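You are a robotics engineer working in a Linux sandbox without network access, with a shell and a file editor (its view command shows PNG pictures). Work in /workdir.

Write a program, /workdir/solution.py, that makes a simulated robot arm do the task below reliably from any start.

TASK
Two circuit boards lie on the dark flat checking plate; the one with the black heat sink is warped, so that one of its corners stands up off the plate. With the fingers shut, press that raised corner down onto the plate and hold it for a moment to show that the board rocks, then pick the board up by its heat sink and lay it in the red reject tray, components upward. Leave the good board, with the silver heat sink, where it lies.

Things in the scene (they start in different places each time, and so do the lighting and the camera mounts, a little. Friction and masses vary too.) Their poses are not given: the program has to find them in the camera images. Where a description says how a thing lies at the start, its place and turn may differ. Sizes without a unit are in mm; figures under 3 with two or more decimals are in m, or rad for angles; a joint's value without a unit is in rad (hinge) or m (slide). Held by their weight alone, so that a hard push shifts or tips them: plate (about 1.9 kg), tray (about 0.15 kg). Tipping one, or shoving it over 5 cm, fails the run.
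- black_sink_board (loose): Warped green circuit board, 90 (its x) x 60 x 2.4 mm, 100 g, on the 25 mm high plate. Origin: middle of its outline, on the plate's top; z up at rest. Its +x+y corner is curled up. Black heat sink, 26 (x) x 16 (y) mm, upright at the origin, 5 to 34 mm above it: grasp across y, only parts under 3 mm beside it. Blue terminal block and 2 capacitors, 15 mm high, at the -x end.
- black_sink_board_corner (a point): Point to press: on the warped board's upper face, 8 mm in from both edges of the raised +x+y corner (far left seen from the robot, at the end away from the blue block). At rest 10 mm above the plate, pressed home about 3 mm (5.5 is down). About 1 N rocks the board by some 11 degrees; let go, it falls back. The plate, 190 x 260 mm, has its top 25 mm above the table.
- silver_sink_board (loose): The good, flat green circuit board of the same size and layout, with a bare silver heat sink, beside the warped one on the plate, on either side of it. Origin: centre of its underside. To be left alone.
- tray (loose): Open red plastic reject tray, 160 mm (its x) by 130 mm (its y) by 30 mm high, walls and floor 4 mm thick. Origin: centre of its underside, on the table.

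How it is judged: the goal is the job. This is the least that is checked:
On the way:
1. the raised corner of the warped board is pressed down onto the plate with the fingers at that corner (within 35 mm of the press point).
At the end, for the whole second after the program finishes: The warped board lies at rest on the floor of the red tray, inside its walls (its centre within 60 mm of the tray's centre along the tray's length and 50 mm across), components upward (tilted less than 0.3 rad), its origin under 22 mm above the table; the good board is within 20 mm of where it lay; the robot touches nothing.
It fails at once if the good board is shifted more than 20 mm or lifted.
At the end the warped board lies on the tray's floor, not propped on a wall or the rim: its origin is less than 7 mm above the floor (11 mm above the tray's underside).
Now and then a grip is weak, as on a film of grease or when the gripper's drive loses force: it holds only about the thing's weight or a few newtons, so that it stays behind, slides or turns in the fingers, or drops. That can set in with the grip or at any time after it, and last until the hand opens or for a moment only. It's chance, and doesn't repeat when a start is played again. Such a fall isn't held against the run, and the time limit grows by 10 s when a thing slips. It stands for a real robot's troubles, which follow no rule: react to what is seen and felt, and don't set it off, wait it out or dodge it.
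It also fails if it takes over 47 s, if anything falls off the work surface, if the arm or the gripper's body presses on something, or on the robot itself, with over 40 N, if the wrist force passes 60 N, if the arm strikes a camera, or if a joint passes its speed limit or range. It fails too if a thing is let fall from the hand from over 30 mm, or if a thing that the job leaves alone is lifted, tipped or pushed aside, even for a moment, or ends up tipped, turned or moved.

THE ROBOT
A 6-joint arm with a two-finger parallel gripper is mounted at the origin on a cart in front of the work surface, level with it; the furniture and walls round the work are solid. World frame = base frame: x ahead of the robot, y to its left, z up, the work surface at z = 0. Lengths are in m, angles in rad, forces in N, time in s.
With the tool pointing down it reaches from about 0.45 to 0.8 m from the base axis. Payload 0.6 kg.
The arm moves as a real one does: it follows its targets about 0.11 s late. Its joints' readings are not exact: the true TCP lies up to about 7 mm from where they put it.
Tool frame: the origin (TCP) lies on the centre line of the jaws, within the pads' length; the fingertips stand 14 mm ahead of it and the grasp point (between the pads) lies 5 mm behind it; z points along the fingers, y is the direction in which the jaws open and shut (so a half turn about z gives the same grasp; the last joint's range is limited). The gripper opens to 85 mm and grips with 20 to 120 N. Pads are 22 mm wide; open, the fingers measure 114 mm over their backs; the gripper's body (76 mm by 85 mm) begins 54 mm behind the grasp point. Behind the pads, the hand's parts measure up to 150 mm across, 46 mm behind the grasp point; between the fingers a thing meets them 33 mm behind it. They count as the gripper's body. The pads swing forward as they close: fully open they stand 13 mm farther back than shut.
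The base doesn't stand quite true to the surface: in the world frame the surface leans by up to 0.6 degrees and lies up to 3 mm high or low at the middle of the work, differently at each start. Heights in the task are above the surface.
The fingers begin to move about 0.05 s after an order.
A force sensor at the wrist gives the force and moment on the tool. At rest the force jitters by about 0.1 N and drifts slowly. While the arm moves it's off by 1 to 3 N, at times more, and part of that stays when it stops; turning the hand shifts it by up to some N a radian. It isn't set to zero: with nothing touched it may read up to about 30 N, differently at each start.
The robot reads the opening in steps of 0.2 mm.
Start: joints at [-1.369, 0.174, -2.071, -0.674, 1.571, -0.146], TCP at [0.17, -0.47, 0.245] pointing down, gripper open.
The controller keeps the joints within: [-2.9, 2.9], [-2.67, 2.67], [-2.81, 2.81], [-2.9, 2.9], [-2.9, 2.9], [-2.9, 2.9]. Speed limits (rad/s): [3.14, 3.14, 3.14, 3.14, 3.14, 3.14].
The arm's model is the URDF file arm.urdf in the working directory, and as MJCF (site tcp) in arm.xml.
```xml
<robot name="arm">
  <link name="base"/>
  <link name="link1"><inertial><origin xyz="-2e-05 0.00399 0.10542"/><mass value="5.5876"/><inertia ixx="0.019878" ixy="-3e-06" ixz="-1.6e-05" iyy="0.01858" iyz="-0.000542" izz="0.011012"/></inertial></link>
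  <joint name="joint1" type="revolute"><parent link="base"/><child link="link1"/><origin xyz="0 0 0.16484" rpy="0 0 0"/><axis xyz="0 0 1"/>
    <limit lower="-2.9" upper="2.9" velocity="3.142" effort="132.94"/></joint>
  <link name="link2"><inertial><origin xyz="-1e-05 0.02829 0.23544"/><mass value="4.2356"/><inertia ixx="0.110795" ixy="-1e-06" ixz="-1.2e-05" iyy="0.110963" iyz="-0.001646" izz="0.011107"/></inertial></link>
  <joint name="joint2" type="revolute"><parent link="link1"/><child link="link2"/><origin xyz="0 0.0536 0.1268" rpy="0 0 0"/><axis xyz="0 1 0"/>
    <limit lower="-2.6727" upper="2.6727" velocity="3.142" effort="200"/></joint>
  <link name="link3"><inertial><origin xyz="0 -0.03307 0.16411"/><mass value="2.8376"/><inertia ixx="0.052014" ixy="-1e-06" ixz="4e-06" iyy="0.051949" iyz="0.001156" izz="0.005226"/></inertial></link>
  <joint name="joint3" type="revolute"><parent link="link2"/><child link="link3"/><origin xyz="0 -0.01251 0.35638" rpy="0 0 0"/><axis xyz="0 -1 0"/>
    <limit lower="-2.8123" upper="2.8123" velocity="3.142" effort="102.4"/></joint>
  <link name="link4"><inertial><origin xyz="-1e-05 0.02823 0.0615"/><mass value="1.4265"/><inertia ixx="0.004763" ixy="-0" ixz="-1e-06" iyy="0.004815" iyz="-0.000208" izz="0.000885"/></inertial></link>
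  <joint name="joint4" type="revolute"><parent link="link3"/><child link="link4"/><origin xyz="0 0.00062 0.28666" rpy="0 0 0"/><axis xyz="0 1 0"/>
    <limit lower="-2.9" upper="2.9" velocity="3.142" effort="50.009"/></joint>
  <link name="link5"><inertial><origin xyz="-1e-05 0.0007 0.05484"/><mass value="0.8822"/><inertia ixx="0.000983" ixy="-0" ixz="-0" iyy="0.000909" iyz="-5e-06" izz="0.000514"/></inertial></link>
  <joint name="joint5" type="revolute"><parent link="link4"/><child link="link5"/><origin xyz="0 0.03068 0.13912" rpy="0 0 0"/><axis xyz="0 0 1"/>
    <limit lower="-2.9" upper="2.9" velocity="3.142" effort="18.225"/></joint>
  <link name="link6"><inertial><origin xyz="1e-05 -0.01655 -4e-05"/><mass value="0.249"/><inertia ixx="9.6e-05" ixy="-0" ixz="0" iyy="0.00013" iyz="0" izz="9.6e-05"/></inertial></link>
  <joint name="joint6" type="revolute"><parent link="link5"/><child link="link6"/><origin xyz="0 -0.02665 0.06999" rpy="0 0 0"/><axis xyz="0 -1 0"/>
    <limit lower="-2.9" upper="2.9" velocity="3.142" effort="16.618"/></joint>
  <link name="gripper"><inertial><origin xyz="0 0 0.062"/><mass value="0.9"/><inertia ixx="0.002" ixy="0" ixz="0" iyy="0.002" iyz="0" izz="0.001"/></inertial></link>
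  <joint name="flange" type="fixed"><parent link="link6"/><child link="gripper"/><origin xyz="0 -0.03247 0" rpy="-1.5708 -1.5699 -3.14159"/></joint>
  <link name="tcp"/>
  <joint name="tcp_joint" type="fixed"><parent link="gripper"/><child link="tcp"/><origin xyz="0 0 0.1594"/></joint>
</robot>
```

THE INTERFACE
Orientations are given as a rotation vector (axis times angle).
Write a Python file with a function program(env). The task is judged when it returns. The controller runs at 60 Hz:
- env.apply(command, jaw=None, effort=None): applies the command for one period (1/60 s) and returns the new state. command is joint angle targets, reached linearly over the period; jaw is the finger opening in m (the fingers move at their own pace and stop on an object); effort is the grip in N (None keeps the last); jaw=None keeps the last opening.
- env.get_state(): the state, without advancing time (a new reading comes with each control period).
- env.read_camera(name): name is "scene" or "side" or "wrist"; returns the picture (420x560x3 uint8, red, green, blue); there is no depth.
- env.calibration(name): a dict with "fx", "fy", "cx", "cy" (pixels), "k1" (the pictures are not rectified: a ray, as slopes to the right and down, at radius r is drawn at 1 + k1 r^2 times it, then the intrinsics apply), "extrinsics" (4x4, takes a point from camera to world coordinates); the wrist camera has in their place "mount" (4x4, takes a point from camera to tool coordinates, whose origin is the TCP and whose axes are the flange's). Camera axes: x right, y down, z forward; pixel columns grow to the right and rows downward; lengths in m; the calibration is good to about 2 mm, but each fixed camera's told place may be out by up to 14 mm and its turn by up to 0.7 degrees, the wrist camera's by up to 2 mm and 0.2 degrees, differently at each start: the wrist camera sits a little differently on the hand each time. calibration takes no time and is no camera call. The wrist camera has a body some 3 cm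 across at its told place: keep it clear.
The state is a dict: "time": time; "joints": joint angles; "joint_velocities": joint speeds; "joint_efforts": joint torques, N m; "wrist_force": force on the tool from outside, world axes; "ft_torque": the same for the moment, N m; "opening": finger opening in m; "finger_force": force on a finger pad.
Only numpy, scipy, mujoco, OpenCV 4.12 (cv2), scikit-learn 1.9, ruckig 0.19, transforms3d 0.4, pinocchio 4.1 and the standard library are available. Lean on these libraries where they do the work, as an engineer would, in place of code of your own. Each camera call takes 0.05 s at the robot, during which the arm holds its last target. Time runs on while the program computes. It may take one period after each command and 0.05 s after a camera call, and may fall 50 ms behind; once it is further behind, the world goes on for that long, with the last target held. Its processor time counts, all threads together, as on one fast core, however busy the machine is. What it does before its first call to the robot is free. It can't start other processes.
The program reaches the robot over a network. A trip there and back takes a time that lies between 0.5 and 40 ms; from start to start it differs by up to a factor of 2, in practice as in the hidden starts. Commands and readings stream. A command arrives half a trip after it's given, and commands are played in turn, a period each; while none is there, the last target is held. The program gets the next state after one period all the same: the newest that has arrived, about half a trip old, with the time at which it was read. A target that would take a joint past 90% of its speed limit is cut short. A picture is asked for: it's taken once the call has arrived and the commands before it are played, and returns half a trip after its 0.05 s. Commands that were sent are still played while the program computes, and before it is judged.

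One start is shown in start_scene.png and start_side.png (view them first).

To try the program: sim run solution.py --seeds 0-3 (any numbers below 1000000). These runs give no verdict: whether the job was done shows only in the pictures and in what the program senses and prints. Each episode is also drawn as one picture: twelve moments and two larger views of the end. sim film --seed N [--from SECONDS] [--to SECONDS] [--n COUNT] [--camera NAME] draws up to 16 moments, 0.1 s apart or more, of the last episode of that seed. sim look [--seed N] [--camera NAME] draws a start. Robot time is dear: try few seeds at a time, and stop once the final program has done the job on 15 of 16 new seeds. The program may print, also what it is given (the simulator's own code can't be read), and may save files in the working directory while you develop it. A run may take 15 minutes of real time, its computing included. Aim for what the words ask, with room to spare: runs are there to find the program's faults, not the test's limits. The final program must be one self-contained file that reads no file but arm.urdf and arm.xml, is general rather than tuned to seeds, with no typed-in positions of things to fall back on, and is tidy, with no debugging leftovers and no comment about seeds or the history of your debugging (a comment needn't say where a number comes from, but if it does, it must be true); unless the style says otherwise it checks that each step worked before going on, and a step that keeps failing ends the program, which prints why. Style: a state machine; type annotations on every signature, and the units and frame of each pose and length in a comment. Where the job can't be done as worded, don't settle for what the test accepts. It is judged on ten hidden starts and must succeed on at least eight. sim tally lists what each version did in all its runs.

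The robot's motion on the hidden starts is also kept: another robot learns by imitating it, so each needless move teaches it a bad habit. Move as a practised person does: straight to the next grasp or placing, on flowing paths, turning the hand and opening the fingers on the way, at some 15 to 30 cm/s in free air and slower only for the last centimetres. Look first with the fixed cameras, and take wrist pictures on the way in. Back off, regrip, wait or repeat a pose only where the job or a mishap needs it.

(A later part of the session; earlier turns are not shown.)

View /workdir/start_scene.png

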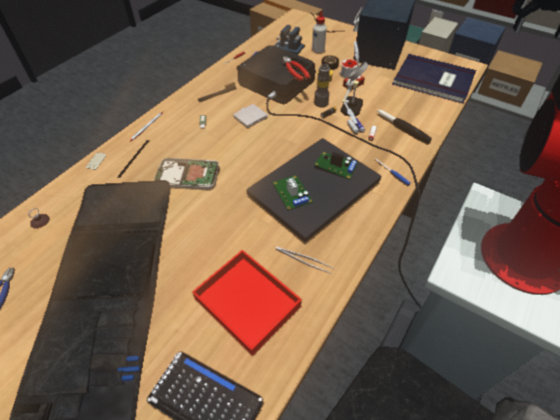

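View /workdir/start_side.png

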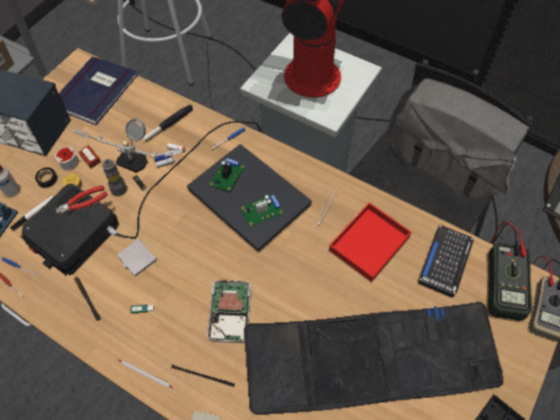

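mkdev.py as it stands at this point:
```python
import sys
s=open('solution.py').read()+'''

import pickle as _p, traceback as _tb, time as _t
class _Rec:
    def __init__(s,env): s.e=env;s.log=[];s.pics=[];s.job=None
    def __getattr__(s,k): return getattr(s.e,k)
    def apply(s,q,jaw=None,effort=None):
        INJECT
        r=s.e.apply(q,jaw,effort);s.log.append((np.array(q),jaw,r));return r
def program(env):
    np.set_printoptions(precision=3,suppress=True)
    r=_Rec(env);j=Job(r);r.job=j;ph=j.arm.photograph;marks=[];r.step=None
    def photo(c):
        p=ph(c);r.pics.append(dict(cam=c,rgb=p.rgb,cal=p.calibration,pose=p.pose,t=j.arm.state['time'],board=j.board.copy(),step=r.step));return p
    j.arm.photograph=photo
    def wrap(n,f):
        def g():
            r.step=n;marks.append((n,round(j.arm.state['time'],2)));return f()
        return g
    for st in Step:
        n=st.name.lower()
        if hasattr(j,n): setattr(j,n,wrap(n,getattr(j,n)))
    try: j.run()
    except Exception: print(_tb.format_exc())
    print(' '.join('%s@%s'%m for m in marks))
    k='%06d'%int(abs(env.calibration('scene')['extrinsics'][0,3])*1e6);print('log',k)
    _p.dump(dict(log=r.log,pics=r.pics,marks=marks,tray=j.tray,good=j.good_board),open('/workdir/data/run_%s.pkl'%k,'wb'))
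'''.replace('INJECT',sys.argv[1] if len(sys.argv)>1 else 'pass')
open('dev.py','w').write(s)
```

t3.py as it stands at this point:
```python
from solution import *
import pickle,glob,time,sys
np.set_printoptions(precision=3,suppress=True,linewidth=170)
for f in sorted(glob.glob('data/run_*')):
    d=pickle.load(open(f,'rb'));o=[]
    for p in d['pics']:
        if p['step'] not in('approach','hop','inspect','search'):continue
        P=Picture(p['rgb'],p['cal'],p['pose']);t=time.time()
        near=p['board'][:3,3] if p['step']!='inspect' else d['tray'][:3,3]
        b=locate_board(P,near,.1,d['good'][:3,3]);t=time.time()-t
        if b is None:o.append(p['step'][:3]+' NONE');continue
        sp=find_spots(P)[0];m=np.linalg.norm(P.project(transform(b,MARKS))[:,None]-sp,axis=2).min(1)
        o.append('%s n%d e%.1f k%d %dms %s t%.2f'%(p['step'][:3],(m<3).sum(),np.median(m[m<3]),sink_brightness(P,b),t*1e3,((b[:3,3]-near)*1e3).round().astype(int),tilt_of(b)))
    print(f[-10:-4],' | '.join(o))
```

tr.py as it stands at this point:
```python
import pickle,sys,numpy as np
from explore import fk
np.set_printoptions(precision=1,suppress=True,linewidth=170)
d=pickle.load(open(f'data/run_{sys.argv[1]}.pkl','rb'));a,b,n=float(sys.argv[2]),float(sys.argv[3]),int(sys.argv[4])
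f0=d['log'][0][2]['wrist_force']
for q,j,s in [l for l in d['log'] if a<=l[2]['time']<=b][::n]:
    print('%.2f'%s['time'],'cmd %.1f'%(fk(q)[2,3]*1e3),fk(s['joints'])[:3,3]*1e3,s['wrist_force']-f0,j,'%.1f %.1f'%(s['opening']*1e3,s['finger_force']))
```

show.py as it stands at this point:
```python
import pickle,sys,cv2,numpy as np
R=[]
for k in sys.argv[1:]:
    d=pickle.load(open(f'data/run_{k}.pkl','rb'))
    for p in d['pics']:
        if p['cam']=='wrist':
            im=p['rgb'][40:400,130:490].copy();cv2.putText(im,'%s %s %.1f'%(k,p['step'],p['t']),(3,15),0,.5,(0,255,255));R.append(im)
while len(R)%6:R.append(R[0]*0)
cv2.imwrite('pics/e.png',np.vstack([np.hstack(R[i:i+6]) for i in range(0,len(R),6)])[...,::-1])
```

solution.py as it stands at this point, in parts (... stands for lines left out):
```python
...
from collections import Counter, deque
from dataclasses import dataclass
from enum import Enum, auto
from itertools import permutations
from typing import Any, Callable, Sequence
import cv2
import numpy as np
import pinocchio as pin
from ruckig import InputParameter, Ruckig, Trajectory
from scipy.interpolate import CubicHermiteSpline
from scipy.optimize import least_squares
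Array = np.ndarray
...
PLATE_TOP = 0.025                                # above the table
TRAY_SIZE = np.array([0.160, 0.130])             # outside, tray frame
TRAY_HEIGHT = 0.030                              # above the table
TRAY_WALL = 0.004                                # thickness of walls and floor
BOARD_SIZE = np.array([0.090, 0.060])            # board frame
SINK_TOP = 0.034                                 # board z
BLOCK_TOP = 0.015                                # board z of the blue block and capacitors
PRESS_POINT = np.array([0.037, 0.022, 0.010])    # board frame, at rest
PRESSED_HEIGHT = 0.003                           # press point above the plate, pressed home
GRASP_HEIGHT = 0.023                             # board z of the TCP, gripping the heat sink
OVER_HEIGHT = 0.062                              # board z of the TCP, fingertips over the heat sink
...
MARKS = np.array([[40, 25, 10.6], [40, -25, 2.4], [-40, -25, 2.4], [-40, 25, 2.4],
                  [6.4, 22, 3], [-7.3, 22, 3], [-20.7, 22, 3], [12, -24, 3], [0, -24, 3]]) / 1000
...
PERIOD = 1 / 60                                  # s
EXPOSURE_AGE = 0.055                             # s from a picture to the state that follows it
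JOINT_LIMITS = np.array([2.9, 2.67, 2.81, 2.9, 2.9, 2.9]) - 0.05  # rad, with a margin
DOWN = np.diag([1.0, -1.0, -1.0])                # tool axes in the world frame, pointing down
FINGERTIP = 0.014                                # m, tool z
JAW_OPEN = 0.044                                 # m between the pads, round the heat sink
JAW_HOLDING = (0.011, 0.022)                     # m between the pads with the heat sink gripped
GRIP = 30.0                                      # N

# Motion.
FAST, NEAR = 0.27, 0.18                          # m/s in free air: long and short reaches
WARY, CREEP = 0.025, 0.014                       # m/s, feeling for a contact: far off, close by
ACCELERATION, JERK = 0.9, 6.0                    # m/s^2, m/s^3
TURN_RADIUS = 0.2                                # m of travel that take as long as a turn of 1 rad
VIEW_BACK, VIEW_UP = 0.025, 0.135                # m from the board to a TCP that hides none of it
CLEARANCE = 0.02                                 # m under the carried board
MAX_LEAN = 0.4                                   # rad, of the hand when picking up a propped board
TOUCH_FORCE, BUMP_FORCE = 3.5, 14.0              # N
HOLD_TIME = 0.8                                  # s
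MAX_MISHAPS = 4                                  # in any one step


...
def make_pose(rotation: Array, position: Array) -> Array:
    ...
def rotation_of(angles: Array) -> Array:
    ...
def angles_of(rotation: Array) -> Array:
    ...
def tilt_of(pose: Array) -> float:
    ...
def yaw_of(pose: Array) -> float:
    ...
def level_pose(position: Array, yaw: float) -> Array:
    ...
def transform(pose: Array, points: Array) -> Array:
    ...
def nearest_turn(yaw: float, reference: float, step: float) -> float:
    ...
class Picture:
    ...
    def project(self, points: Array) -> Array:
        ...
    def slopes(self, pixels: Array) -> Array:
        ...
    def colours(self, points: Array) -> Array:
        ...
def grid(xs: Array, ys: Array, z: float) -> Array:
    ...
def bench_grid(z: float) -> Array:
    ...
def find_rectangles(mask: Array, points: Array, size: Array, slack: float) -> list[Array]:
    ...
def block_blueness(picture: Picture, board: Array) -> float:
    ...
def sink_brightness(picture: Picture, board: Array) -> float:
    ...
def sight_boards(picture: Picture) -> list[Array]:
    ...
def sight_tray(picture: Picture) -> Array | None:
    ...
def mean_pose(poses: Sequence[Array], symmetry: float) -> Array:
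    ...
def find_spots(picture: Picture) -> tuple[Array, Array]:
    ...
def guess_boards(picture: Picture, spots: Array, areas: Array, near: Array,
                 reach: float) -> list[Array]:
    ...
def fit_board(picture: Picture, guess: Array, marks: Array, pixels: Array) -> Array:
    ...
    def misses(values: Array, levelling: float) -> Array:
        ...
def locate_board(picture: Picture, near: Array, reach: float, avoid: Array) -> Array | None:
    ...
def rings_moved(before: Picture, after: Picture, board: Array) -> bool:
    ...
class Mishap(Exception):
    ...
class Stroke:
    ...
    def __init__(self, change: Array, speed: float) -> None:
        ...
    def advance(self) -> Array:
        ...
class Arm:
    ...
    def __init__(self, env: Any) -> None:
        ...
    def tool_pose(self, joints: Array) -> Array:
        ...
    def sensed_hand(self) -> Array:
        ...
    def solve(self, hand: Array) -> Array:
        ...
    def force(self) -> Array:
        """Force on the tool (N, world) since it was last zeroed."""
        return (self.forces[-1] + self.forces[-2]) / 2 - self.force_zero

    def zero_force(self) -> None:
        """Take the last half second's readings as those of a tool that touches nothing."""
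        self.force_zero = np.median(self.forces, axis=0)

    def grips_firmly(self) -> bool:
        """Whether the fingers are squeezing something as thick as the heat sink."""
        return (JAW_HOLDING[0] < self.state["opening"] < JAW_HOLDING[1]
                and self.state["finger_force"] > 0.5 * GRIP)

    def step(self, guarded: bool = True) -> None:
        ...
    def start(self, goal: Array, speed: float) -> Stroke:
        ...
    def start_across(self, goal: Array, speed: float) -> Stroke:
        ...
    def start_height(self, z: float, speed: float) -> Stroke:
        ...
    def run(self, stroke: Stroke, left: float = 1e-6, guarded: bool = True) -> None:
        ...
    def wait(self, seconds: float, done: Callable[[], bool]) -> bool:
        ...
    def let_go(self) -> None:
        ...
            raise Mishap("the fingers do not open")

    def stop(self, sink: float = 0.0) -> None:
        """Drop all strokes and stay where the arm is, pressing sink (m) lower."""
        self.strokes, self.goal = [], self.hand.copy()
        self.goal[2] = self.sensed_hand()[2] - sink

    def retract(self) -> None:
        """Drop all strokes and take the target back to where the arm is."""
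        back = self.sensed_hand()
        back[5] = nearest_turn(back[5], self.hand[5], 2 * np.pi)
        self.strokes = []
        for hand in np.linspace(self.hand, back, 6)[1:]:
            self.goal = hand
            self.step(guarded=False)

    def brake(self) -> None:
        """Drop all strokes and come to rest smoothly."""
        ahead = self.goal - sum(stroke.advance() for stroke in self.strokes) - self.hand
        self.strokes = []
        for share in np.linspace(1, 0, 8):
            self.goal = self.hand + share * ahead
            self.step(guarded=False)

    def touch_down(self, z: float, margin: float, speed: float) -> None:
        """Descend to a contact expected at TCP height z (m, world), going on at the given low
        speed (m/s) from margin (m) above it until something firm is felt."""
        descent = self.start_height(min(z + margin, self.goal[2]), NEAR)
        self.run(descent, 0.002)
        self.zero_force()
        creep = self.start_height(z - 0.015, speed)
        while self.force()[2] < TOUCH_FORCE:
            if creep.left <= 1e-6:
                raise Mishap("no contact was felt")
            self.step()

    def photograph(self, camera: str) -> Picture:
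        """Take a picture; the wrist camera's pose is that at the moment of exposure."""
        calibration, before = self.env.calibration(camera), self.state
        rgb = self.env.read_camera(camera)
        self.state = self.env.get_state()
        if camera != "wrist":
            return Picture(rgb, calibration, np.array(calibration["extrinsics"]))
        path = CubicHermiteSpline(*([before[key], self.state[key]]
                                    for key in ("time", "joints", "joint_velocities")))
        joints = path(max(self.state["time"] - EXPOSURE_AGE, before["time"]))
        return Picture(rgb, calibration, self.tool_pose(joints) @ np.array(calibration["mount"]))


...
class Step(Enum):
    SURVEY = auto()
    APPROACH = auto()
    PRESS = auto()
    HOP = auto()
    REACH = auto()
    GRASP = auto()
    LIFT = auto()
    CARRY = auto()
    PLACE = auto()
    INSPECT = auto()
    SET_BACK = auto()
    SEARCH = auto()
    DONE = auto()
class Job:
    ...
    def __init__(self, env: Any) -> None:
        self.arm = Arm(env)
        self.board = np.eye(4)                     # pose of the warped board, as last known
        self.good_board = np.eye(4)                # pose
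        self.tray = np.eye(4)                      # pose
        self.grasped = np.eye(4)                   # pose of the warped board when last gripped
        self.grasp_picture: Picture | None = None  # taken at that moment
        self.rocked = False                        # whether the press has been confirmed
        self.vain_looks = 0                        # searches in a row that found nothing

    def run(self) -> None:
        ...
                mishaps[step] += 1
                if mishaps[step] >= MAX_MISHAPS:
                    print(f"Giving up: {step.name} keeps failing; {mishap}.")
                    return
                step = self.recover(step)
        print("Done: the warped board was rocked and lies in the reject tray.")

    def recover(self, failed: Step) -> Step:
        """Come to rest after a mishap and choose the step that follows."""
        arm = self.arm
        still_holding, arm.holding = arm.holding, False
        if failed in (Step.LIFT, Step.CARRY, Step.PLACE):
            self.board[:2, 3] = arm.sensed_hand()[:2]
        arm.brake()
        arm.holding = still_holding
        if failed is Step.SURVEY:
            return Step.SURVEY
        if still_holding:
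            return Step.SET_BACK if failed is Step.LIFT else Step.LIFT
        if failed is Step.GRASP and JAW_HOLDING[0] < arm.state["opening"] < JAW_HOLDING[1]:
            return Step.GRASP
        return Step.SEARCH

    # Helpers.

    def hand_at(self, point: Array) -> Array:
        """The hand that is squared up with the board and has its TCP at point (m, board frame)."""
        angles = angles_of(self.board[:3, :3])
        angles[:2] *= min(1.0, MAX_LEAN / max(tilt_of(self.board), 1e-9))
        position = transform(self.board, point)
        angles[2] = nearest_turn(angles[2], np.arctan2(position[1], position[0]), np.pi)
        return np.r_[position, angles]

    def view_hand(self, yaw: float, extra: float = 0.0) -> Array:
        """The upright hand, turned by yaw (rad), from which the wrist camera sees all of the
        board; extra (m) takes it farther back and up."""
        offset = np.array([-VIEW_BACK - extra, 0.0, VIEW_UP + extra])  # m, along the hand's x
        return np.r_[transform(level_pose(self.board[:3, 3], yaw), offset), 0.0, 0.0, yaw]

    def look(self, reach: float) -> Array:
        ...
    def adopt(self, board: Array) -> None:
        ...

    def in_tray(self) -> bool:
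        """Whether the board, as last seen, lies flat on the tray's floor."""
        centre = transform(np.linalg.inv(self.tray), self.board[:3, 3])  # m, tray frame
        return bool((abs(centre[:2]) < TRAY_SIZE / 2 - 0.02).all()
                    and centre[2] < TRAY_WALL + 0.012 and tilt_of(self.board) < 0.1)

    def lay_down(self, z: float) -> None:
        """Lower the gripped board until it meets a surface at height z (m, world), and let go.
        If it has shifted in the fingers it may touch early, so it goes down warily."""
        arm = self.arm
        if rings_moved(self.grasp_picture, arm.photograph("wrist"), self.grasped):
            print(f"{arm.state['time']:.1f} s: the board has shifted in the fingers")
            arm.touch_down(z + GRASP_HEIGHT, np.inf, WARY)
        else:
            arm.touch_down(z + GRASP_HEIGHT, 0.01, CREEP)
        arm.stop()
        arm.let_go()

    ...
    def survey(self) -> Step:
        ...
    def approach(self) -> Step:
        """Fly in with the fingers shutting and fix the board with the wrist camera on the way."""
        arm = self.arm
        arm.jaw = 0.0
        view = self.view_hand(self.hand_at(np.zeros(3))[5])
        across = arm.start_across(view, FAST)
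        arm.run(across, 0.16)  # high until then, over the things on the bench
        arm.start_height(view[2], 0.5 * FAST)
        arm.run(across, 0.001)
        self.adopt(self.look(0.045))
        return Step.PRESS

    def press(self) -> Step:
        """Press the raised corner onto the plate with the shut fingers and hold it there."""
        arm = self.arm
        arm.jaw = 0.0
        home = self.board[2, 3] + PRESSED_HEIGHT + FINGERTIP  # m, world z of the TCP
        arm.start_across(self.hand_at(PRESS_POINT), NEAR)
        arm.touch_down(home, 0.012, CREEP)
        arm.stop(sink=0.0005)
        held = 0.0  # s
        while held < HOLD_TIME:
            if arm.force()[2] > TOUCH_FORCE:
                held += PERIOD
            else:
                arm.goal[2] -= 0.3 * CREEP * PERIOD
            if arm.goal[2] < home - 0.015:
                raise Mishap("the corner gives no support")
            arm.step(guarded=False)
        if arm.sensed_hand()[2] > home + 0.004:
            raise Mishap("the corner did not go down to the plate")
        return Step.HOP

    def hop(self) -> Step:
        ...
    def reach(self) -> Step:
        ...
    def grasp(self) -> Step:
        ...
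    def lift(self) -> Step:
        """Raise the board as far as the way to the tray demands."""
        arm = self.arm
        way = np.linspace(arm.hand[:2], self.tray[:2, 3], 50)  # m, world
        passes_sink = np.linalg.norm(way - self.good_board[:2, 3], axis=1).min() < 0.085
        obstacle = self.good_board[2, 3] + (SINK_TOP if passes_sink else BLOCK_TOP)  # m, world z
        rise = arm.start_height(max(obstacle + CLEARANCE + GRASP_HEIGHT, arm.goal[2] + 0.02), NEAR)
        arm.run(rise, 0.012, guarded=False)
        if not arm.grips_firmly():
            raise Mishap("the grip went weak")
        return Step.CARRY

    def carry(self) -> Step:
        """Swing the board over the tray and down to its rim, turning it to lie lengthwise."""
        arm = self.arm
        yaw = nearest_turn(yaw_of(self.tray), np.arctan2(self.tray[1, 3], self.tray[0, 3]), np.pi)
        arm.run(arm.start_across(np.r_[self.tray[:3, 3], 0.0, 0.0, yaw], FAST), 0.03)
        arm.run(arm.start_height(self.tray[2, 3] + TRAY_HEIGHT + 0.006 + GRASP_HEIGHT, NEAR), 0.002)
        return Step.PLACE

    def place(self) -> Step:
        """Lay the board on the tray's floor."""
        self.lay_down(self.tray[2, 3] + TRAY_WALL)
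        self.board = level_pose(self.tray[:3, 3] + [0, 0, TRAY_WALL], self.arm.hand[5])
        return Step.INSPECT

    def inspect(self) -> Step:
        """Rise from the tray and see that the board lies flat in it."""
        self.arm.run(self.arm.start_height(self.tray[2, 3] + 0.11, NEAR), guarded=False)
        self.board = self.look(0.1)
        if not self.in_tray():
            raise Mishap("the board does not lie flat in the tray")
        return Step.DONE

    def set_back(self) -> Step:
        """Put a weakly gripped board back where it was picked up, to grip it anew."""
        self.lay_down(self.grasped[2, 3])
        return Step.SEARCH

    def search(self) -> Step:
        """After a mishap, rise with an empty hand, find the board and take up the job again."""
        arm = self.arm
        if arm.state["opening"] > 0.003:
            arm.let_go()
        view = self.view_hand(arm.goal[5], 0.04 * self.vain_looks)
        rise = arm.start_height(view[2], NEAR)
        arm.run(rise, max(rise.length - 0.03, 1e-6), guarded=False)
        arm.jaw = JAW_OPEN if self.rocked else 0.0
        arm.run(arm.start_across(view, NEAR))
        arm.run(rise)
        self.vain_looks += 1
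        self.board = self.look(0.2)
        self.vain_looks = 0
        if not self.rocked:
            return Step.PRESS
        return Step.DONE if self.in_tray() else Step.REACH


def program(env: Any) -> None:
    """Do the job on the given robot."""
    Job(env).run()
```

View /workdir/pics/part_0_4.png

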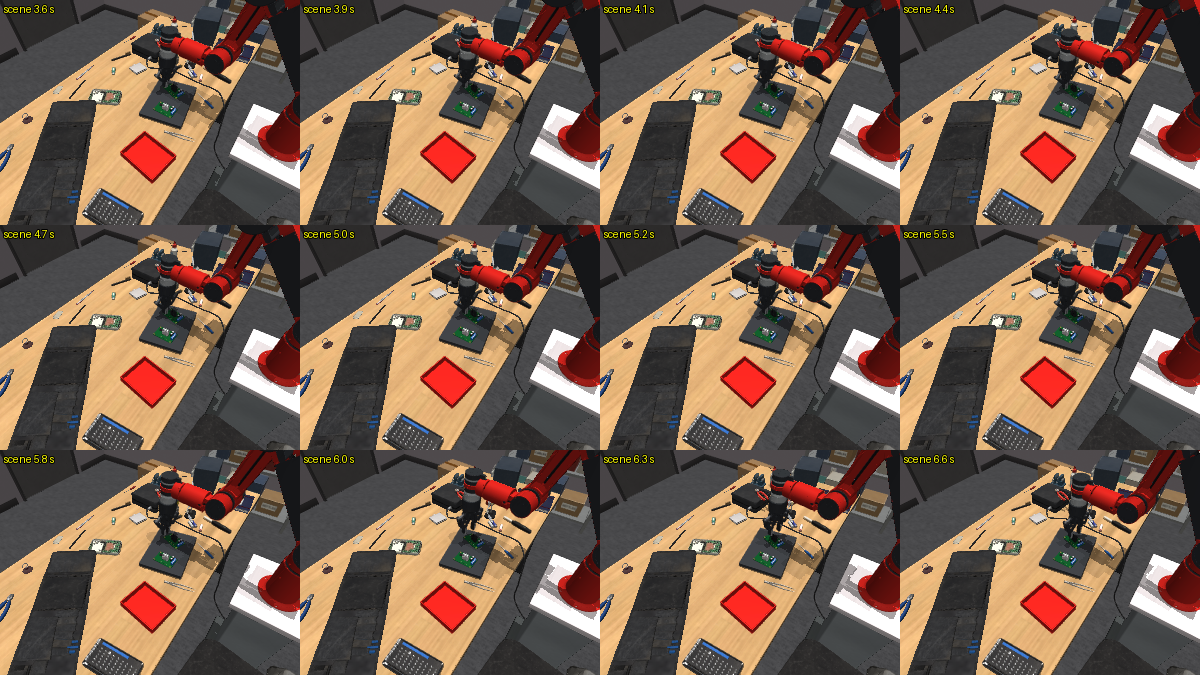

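```bash
cd /workdir; python - <<'E'
s=open('solution.py').read()
def rep(a,b):
    global s
    assert s.count(a)==1,a
    s=s.replace(a,b)
def between(a,b,new):
    global s
    i=s.index(a);j=s.index(b,i);s=s[:i]+new+s[j:]
rep('''VIEW_BACK, VIEW_UP = 0.025, 0.135                # m from the board to a TCP that hides none of it
''','''# m back along the hand's x and up from the board to the TCP, for ever wider wrist pictures.
VIEWS = ((0.0, OVER_HEIGHT + 0.015), (0.025, 0.135), (0.06, 0.17), (0.1, 0.2))
''')
between('    def stop(','    def retract','''    def stop(self) -> None:
        """Drop all strokes and stay at the height that the arm has reached."""
        self.strokes, self.goal = [], self.hand.copy()
        self.goal[2] = self.sensed_hand()[2]

''')
between('    def grips_firmly','    def step','''    def has_sink(self) -> bool:
        """Whether the fingers stand as far apart as the heat sink is thick."""
        return JAW_HOLDING[0] < self.state["opening"] < JAW_HOLDING[1]

    def grips_firmly(self) -> bool:
        """Whether the fingers are squeezing the heat sink."""
        return self.has_sink() and self.state["finger_force"] > 0.5 * GRIP

''')
between('    def touch_down','    def photograph','''    def feel_down(self, z: float, speed: float) -> bool:
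        """Sink at a low speed (m/s) until something firm is felt, to TCP height z (m, world) at
        most, and stop; returns whether something was felt."""
        self.zero_force()
        creep = self.start_height(z, speed)
        while creep.left > 1e-6 and self.force()[2] < TOUCH_FORCE:
            self.step()
        self.stop()
        return bool(self.force()[2] >= TOUCH_FORCE)

''')
rep("        self.vain_looks = 0                        # searches in a row that found nothing\n","        self.view = 0                              # index into VIEWS for the next search\n")
between('    def recover','    # Helpers','''    def recover(self, failed: Step) -> Step:
        """Come to rest after a mishap and choose the step that follows."""
        arm = self.arm
        carrying, arm.holding = arm.holding, False
        arm.brake()
        if failed is Step.SURVEY:
            return Step.SURVEY
        if failed is Step.GRASP and arm.has_sink():
            return Step.GRASP
        if carrying and arm.has_sink():
            arm.holding = True
            return Step.SET_BACK if self.over_grasp() else Step.LIFT
        if failed is Step.SEARCH:
            self.view = min(self.view + 1, len(VIEWS) - 1)
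        elif self.rocked and self.over_grasp():
            self.view = 0
        else:
            self.view = 1
            if failed in (Step.LIFT, Step.CARRY, Step.PLACE):
                self.board[:2, 3] = arm.sensed_hand()[:2]  # it fell about here
        return Step.SEARCH

''')
between('    def view_hand','    def look','''    def view_hand(self, yaw: float, view: int) -> Array:
        """The upright hand, turned by yaw (rad), that has one of the VIEWS of the board."""
        back, up = VIEWS[view]
        position = transform(level_pose(self.board[:3, 3], yaw), np.array([-back, 0.0, up]))
        return np.r_[position, 0.0, 0.0, yaw]

    def over_grasp(self) -> bool:
        """Whether the hand is still over the place where it last gripped the board."""
        return bool(np.linalg.norm(self.arm.hand[:2] - self.grasped[:2, 3]) < 0.015)

''')
between('    def lay_down','    # Steps','')
rep("self.view_hand(self.hand_at(np.zeros(3))[5])","self.view_hand(self.hand_at(np.zeros(3))[5], 1)")
rep('''        arm.touch_down(home, 0.012, CREEP)
        arm.stop(sink=0.0005)
''','''        arm.run(arm.start_height(home + 0.012, NEAR), 0.002)
        if not arm.feel_down(home - 0.012, CREEP):
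            raise Mishap("the fingers met nothing at the corner")
''')
rep('''        arm.run(rise, 0.012, guarded=False)
        if not arm.grips_firmly():
            raise Mishap("the grip went weak")
''','''        while rise.left > 0.012:
            arm.step(guarded=False)
            if not arm.grips_firmly() and self.over_grasp():
                raise Mishap("the grip went weak")
''')
between('    def place(','        self.board = level_pose(self.tray','''    def place(self) -> Step:
        """Lower the board until it meets the tray's floor, and let go. If it has shifted in the
        fingers it may touch early, so then it goes down warily all the way."""
        arm = self.arm
        floor = self.tray[2, 3] + TRAY_WALL + GRASP_HEIGHT  # m, world z of the TCP
        shifted = rings_moved(self.grasp_picture, arm.photograph("wrist"), self.grasped)
        if shifted:
            print(f"{arm.state['time']:.1f} s, PLACE: the board has shifted in the fingers")
        else:
            arm.run(arm.start_height(floor + 0.009, NEAR), 0.002)
        if not arm.feel_down(floor - 0.018, WARY if shifted else CREEP):
            raise Mishap("the tray's floor was not felt")
        arm.let_go()
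''')
between('    def set_back','def program','''    def set_back(self) -> Step:
        """Put a weakly gripped board back down where it was picked up, to grip it anew."""
        arm = self.arm
        grasp = self.hand_at(np.array([0.0, 0.0, GRASP_HEIGHT]))
        arm.feel_down(grasp[2], WARY)
        arm.let_go()
        arm.run(arm.start(grasp, NEAR))
        return Step.GRASP

    def search(self) -> Step:
        """After a mishap, rise with an empty hand, find the board and take up the job again."""
        arm = self.arm
        if arm.state["opening"] > 0.003:
            arm.let_go()
        view = self.view_hand(arm.goal[5], self.view)
        rise = arm.start_height(view[2], NEAR)
        arm.run(rise, max(rise.length - 0.02, 1e-6), guarded=False)
        arm.jaw = JAW_OPEN if self.rocked else 0.0
        arm.run(arm.start_across(view, NEAR))
        arm.run(rise)
        arm.wait(0.5, lambda: abs(arm.state["opening"] - arm.jaw) < 0.003)
        self.board = self.look(0.2)
        if not self.rocked:
            return Step.PRESS
        return Step.DONE if self.in_tray() else Step.REACH


''')
open('solution.py','w').write(s)
E
cat > inj.sh <<'E'
python mkdev.py "
        if s.step=='carry' and not hasattr(s,'n'): s.n=0;s.at=$1+int(abs(s.e.calibration('scene')['extrinsics'][0,3])*1e6)%$2
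        if hasattr(s,'n'):
            s.n+=1
            if s.at<=s.n<s.at+4: jaw=0.022"
E
sh inj.sh 25 60; sim run dev.py --seeds 10-15 | grep -v drawn
```

```text
seed 10: ran (17.18 s)
  peaks (forces smoothed over 0.04 s; joint_speed as a share of its limit): {'wrist_N': 15.78, 'joint_speed': 0.34}
  printed:
    8.5 s, CARRY: the board slipped out of the fingers
    Done: the warped board was rocked and lies in the reject tray.
    survey@0.0 approach@0.15 press@2.61 hop@5.39 reach@6.31 grasp@6.89 lift@7.28 carry@7.71 search@8.64 reach@9.57 grasp@10.79 lift@11.18 carry@11.6 place@13.57 inspect@14.98
    log 151089
seed 11: ran (13.52 s, 0.06 s of it while the program computed)
  peaks (forces smoothed over 0.04 s; joint_speed as a share of its limit): {'wrist_N': 16.4, 'joint_speed': 0.26}
  printed:
    8.7 s, CARRY: the board slipped out of the fingers
    9.7 s, SEARCH: the wrist camera does not show the warped board, components upward
    10.8 s, SEARCH: the wrist camera does not show the warped board, components upward
    12.0 s, SEARCH: the wrist camera does not show the warped board, components upward
    12.2 s, SEARCH: the wrist camera does not show the warped board, components upward
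    Giving up: SEARCH keeps failing; the wrist camera does not show the warped board, components upward.
    survey@0.0 approach@0.14 press@2.94 hop@5.72 reach@6.63 grasp@7.22 lift@7.6 carry@7.93 search@8.87 search@9.87 search@10.97 search@12.12
    log 142929
seed 12: ran (20.2 s)
  peaks (forces smoothed over 0.04 s; joint_speed as a share of its limit): {'wrist_N': 33.55, 'joint_speed': 0.27}
  printed:
    9.6 s, CARRY: the board slipped out of the fingers
    12.1 s, REACH: the hand bumped into something
    14.3 s, REACH: the hand bumped into something
    16.6 s, REACH: the hand bumped into something
    18.9 s, REACH: the hand bumped into something
    Giving up: REACH keeps failing; the hand bumped into something.
    survey@0.0 approach@0.15 press@2.7 hop@5.9 reach@6.83 grasp@7.42 lift@7.8 carry@8.13 search@9.75 reach@10.67 search@12.18 reach@13.17 search@14.43 reach@15.43 search@16.72 reach@17.72
    log 170090
seed 13: ran (24.84 s, 0.07 s of it while the program computed)
  peaks (forces smoothed over 0.04 s; joint_speed as a share of its limit): {'wrist_N': 24.78, 'joint_speed': 0.24}
  printed:
    9.9 s, CARRY: the board slipped out of the fingers
    12.3 s, REACH: the hand bumped into something
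    14.7 s, REACH: the hand bumped into something
    17.0 s, REACH: the hand bumped into something
    Done: the warped board was rocked and lies in the reject tray.
    survey@0.0 approach@0.17 press@3.16 hop@6.46 reach@7.4 grasp@7.98 lift@8.38 carry@8.71 search@10.04 reach@10.99 search@12.47 reach@13.49 search@14.79 reach@15.8 search@17.1 reach@18.11 grasp@19.26 lift@19.65 carry@20.12 place@21.02 inspect@22.55
    log 164313
seed 14: ran (23.96 s)
  peaks (forces smoothed over 0.04 s; joint_speed as a share of its limit): {'wrist_N': 33.69, 'joint_speed': 0.27}
  printed:
    9.3 s, CARRY: the board slipped out of the fingers
    11.6 s, REACH: the hand bumped into something
    14.1 s, REACH: the hand bumped into something
    18.2 s, PLACE: the board has shifted in the fingers
    19.1 s, INSPECT: the wrist camera does not show the warped board, components upward
    20.1 s, SEARCH: the wrist camera does not show the warped board, components upward
    21.3 s, SEARCH: the wrist camera does not show the warped board, components upward
    22.4 s, SEARCH: the wrist camera does not show the warped board, components upward
    22.6 s, SEARCH: the wrist camera does not show the warped board, components upward
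    Giving up: SEARCH keeps failing; the wrist camera does not show the warped board, components upward.
    survey@0.0 approach@0.17 press@3.39 hop@6.21 reach@7.13 grasp@7.72 lift@8.11 carry@8.44 search@9.39 reach@10.32 search@11.72 reach@12.91 search@14.22 reach@15.4 grasp@16.48 lift@16.86 carry@17.18 place@18.07 inspect@18.35 search@19.2 search@20.28 search@21.39 search@22.55
    log 159970
seed 15: ran (12.08 s)
  peaks (forces smoothed over 0.04 s; joint_speed as a share of its limit): {'wrist_N': 10.04, 'joint_speed': 0.24}
  printed:
    9.7 s, CARRY: the board slipped out of the fingers
    Done: the warped board was rocked and lies in the reject tray.
    survey@0.0 approach@0.15 press@3.1 hop@6.15 reach@7.06 grasp@7.64 lift@8.01 carry@8.34 search@9.86
    log 137325
6 run
```

```bash
cd /workdir; sed -i "s/if p\['cam'\]=='wrist':/if p['cam']=='wrist' and p['t']>8.5:/" show.py; python show.py 151089 142929 170090 164313 159970 137325; python t3.py | grep sea; python tr.py 170090 11.3 12.4 3;python tr.py 164313 11.7 12.6 3; python tr.py 159970 16.2 18.5 4
```

View /workdir/pics/e.png

```text
137325 app n9 e0.4 k55 67ms [18 -8  1] t0.00 | hop n9 e0.3 k24 33ms [-2 -2  1] t0.00 | sea n8 e0.4 k56 20ms [ 24  -5 -20] t0.00
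142929 app n9 e0.3 k33 88ms [1 2 1] t0.00 | hop n9 e0.3 k37 37ms [-1  0  0] t0.00 | sea NONE | sea NONE | sea NONE | sea NONE
151089 app n9 e0.3 k45 43ms [  5 -12   5] t0.00 | hop n9 e0.2 k34 22ms [ 0  1 -1] t0.00 | sea n8 e0.4 k30 14ms [ -1 -59   4] t0.13 | ins n7 e0.2 k22 9ms [0 2 6] t0.00
157936 app n9 e0.4 k25 20ms [ 2 -5  1] t0.00 | hop n9 e0.4 k29 17ms [-1  0  0] t0.00 | sea n9 e0.4 k25 18ms [ 1 -1  0] t0.00 | ins n7 e0.2 k22 9ms [1 1 5] t0.00
159970 app n9 e0.4 k41 30ms [ 1 -5  6] t0.00 | hop n9 e0.4 k43 25ms [ 0  1 -1] t0.00 | sea n8 e0.5 k31 9ms [ 24 -42  -7] t0.44 | sea n6 e0.5 k32 7ms [ 0 -1 -3] t0.39 | sea n5 e0.2 k33 7ms [-1  2 13] t0.14 | ins NONE | sea NONE | sea NONE | sea NONE | sea NONE
164313 app n9 e0.3 k34 20ms [16  0  6] t0.00 | hop n9 e0.4 k32 17ms [ 0  1 -2] t0.00 | sea n9 e0.6 k54 14ms [ 16 -40 -25] t0.00 | sea n8 e0.4 k29 13ms [0 0 1] t0.00 | sea n9 e0.4 k29 29ms [0 0 0] t0.00 | sea n9 e0.6 k29 33ms [ 0  0 -1] t0.00 | ins n7 e0.2 k33 31ms [ 0 -1  5] t0.00
170090 app n9 e0.4 k33 25ms [7 1 8] t0.00 | hop n9 e0.4 k25 18ms [ 0  1 -2] t0.00 | sea n9 e0.4 k46 9ms [  0 -58 -29] t0.00 | sea n9 e0.4 k23 14ms [0 1 3] t0.00 | sea n9 e0.3 k25 15ms [0 0 0] t0.00 | sea n9 e0.4 k25 16ms [0 0 0] t0.00
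11.30 cmd 97.3 [411.9 344.5 118.1] [-0.4  0.8 -0.8] 0.044 44.1 0.0
11.35 cmd 89.7 [413.8 340.  110.5] [-0.6  0.7 -0.5] 0.044 44.1 0.0
11.40 cmd 82.3 [415.7 335.6 103. ] [-1.2  1.2 -0.6] 0.044 44.1 0.0
11.45 cmd 75.6 [417.6 331.1  95.4] [-0.7 -0.2 -0.1] 0.044 44.1 0.0
11.50 cmd 70.2 [419.5 326.6  87.9] [-0.5 -0.4 -0.1] 0.044 44.1 0.0
11.55 cmd 66.2 [421.1 322.2  80.6] [-0.3 -0.2  0. ] 0.044 44.1 0.0
11.60 cmd 62.6 [422.3 318.3  74. ] [-0.4 -0.5  0.6] 0.044 44.1 0.0
11.65 cmd 58.3 [423.4 315.3  68.8] [-0.  -0.8 -0.3] 0.044 44.1 0.0
11.70 cmd 52.8 [424.3 313.6  64.9] [-0.6  0.1 -0.2] 0.044 44.1 0.0
11.75 cmd 46.5 [425.2 313.   61.4] [-0.9  0.2  0.5] 0.044 44.1 0.0
11.80 cmd 40.0 [425.7 312.9  57.3] [-0.4  0.4  0.4] 0.044 44.1 0.0
11.85 cmd 34.0 [425.4 312.6  51.5] [-0.6  0.  -0.1] 0.044 44.1 0.0
11.90 cmd 29.3 [424.9 312.4  44.8] [ 0.3  0.4 -0.2] 0.044 44.1 0.0
11.95 cmd 26.6 [424.6 312.2  38.3] [-1.1 -1.6  3. ] 0.044 44.1 3.6
12.00 cmd 30.8 [428.4 314.4  37.9] [-2.6 -4.  19.4] 0.044 44.1 8.5
12.05 cmd 37.8 [431.2 316.2  37.3] [-7.7 -5.9 34.7] 0.044 44.1 17.5
12.10 cmd 37.8 [431.6 316.4  37.4] [-2.1 -2.7 25.1] 0.044 44.1 12.7
12.15 cmd 37.8 [430.5 315.7  38. ] [2.1 1.8 6.6] 0.044 44.1 2.8
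12.20 cmd 37.8 [428.2 314.5  38.2] [-0.1  0.3  2.9] 0.044 44.1 1.5
12.25 cmd 38.1 [427.4 314.1  38.3] [-0.4  0.3  1.6] 0.044 44.1 0.9
12.30 cmd 39.4 [427.1 313.8  38.3] [0.5 0.8 1.9] 0.044 44.1 1.1
12.35 cmd 42.4 [426.8 313.7  38.3] [0.5 0.7 2. ] 0.044 44.1 1.2
12.40 cmd 47.7 [426.1 313.2  38.4] [0.2 0.7 0.7] 0.044 44.1 0.5
11.71 cmd 80.4 [515.6 338.4 101.2] [-0.3 -0.4 -0.8] 0.044 44.1 0.0
11.76 cmd 74.2 [518.7 335.2  93.2] [-0.   0.9 -1. ] 0.044 44.1 0.0
11.81 cmd 69.5 [521.9 332.2  85.6] [-0.2  0.6 -0. ] 0.044 44.1 0.0
11.86 cmd 65.7 [524.7 329.3  78.3] [ 0.8  0.1 -1.6] 0.044 44.1 0.0
11.91 cmd 61.6 [526.9 326.7  72. ] [ 0.7 -0.3 -1.1] 0.044 44.1 0.0
11.96 cmd 56.5 [528.6 325.   67.2] [ 0.4 -1.3 -1. ] 0.044 44.1 0.0
12.01 cmd 50.4 [530.1 324.5  63.8] [ 0.2 -0.3 -1.1] 0.044 44.1 0.0
12.06 cmd 43.9 [531.5 324.7  60.8] [ 0.3 -0.6  0.1] 0.044 44.1 0.0
12.11 cmd 37.6 [532.1 325.1  56.4] [0.5 0.1 0.6] 0.044 44.1 0.0
12.16 cmd 32.4 [532.  325.1  50.3] [0.4 0.4 0.3] 0.044 44.1 0.0
12.21 cmd 29.0 [531.5 324.8  43.4] [0.  0.5 0. ] 0.044 44.1 0.0
12.26 cmd 27.5 [531.9 325.2  38.1] [-7.8 -6.3 25.2] 0.044 44.1 14.4
12.31 cmd 33.9 [535.6 327.   38.3] [-3.4 -2.9 21.5] 0.044 44.1 10.2
12.36 cmd 38.1 [537.1 327.9  37.8] [-5.9 -4.3 25.8] 0.044 44.1 13.1
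12.41 cmd 38.1 [537.2 327.9  38. ] [ 1.4  0.4 15. ] 0.044 44.1 7.6
12.46 cmd 38.1 [535.8 327.1  38.7] [1.5 0.8 4.5] 0.044 44.1 2.2
12.51 cmd 38.2 [534.4 326.5  39. ] [0.9 0.  2.6] 0.044 44.1 1.3
12.56 cmd 38.7 [533.8 326.2  39. ] [0.9 0.3 2.1] 0.044 44.1 1.2
16.20 cmd 73.4 [499.1 294.3  89.2] [ 0.8 -0.   0.4] 0.044 44.1 0.0
16.27 cmd 65.1 [499.5 295.6  83.6] [-0.6  0.7  0.6] 0.044 44.1 0.0
16.33 cmd 58.6 [499.3 296.4  75.8] [ 0.1 -0.1  0.4] 0.044 44.1 0.0
16.40 cmd 55.4 [498.1 297.3  67.2] [-0.  -0.  -0.2] 0.044 44.1 0.0
16.47 cmd 54.7 [496.7 297.8  59.8] [-0.2 -0.1 -0.4] 0.044 44.1 0.0
16.53 cmd 54.6 [495.9 298.2  55.5] [-0.5  0.2 -0.7] 0.0 44.1 0.0
16.60 cmd 54.6 [496.1 298.7  54.7] [ 0.4  0.2 -0.3] 0.0 41.5 0.6
16.67 cmd 54.6 [497.  301.1  56.6] [0.3 5.3 3.1] 0.0 32.0 2.5
16.73 cmd 54.6 [497.1 303.6  57.8] [ 0.1 11.   6.8] 0.0 22.0 5.7
16.89 cmd 54.7 [496.9 303.9  57.9] [-0.6  7.9  6.8] 0.0 17.9 27.0
16.96 cmd 55.6 [496.9 303.9  57.9] [-1.   8.3  6.9] 0.0 17.9 27.0
17.02 cmd 59.2 [496.9 303.9  57.9] [-0.9  8.5  5.9] 0.0 17.9 26.7
17.09 cmd 65.7 [496.7 303.3  58.3] [0.4 7.4 3.5] 0.0 17.9 26.0
17.16 cmd 73.4 [496.1 300.8  59.6] [0.3 2.2 0. ] 0.0 17.9 25.7
17.23 cmd 80.5 [494.7 298.3  62.9] [-0.3 -0.5 -2.9] 0.0 17.9 25.7
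17.29 cmd 85.3 [495.  298.5  70.6] [-0.5  0.5 -1.3] 0.0 17.9 25.8
17.36 cmd 87.1 [496.2 298.8  79.3] [ 0.4  0.2 -0.2] 0.0 17.9 25.9
17.43 cmd 87.3 [496.4 299.6  85.1] [ 0.5 -0.5  0.5] 0.0 17.9 25.9
17.49 cmd 87.3 [494.8 303.1  87.5] [ 0.6 -1.4  0. ] 0.0 17.9 25.9
17.56 cmd 87.3 [490.5 309.8  87.1] [ 0.2 -1.5 -1. ] 0.0 17.9 25.9
17.62 cmd 87.3 [485.1 320.   87. ] [ 0.4 -2.3 -1.3] 0.0 17.9 26.3
17.69 cmd 87.3 [478.9 333.5  87.3] [ 0.6 -0.7  0.2] 0.0 17.9 26.7
17.76 cmd 87.0 [471.9 348.   87.3] [-0.3  0.5  0.1] 0.0 17.9 27.1
17.82 cmd 84.9 [465.  362.2  87.4] [-0.7 -0.2  0.7] 0.0 17.9 27.4
17.89 cmd 80.1 [459.2 374.6  87.4] [-1.2  0.3  1.7] 0.0 17.9 27.7
17.96 cmd 73.9 [456.6 382.3  86.7] [ 1.5 -6.1  7.3] 0.0 17.9 32.6
18.02 cmd 68.1 [455.6 387.8  83.7] [ 5.3 -5.4  6. ] 0.0 17.7 26.6
18.18 cmd 71.5 [453.2 393.3  71. ] [-2.9  1.8 19.7] 0.044 15.8 32.4
18.25 cmd 71.5 [453.8 394.7  70.6] [-0.2  2.7 15.4] 0.044 15.8 31.0
18.32 cmd 71.5 [452.1 391.6  69.4] [-0.4 -1.3 -0. ] 0.044 23.0 0.0
18.38 cmd 71.6 [450.4 390.9  69.2] [-0.3 -0.9 -1.3] 0.044 33.0 0.1
18.45 cmd 72.5 [451.6 391.6  71.3] [0.7 0.1 0.8] 0.044 42.7 0.1
```

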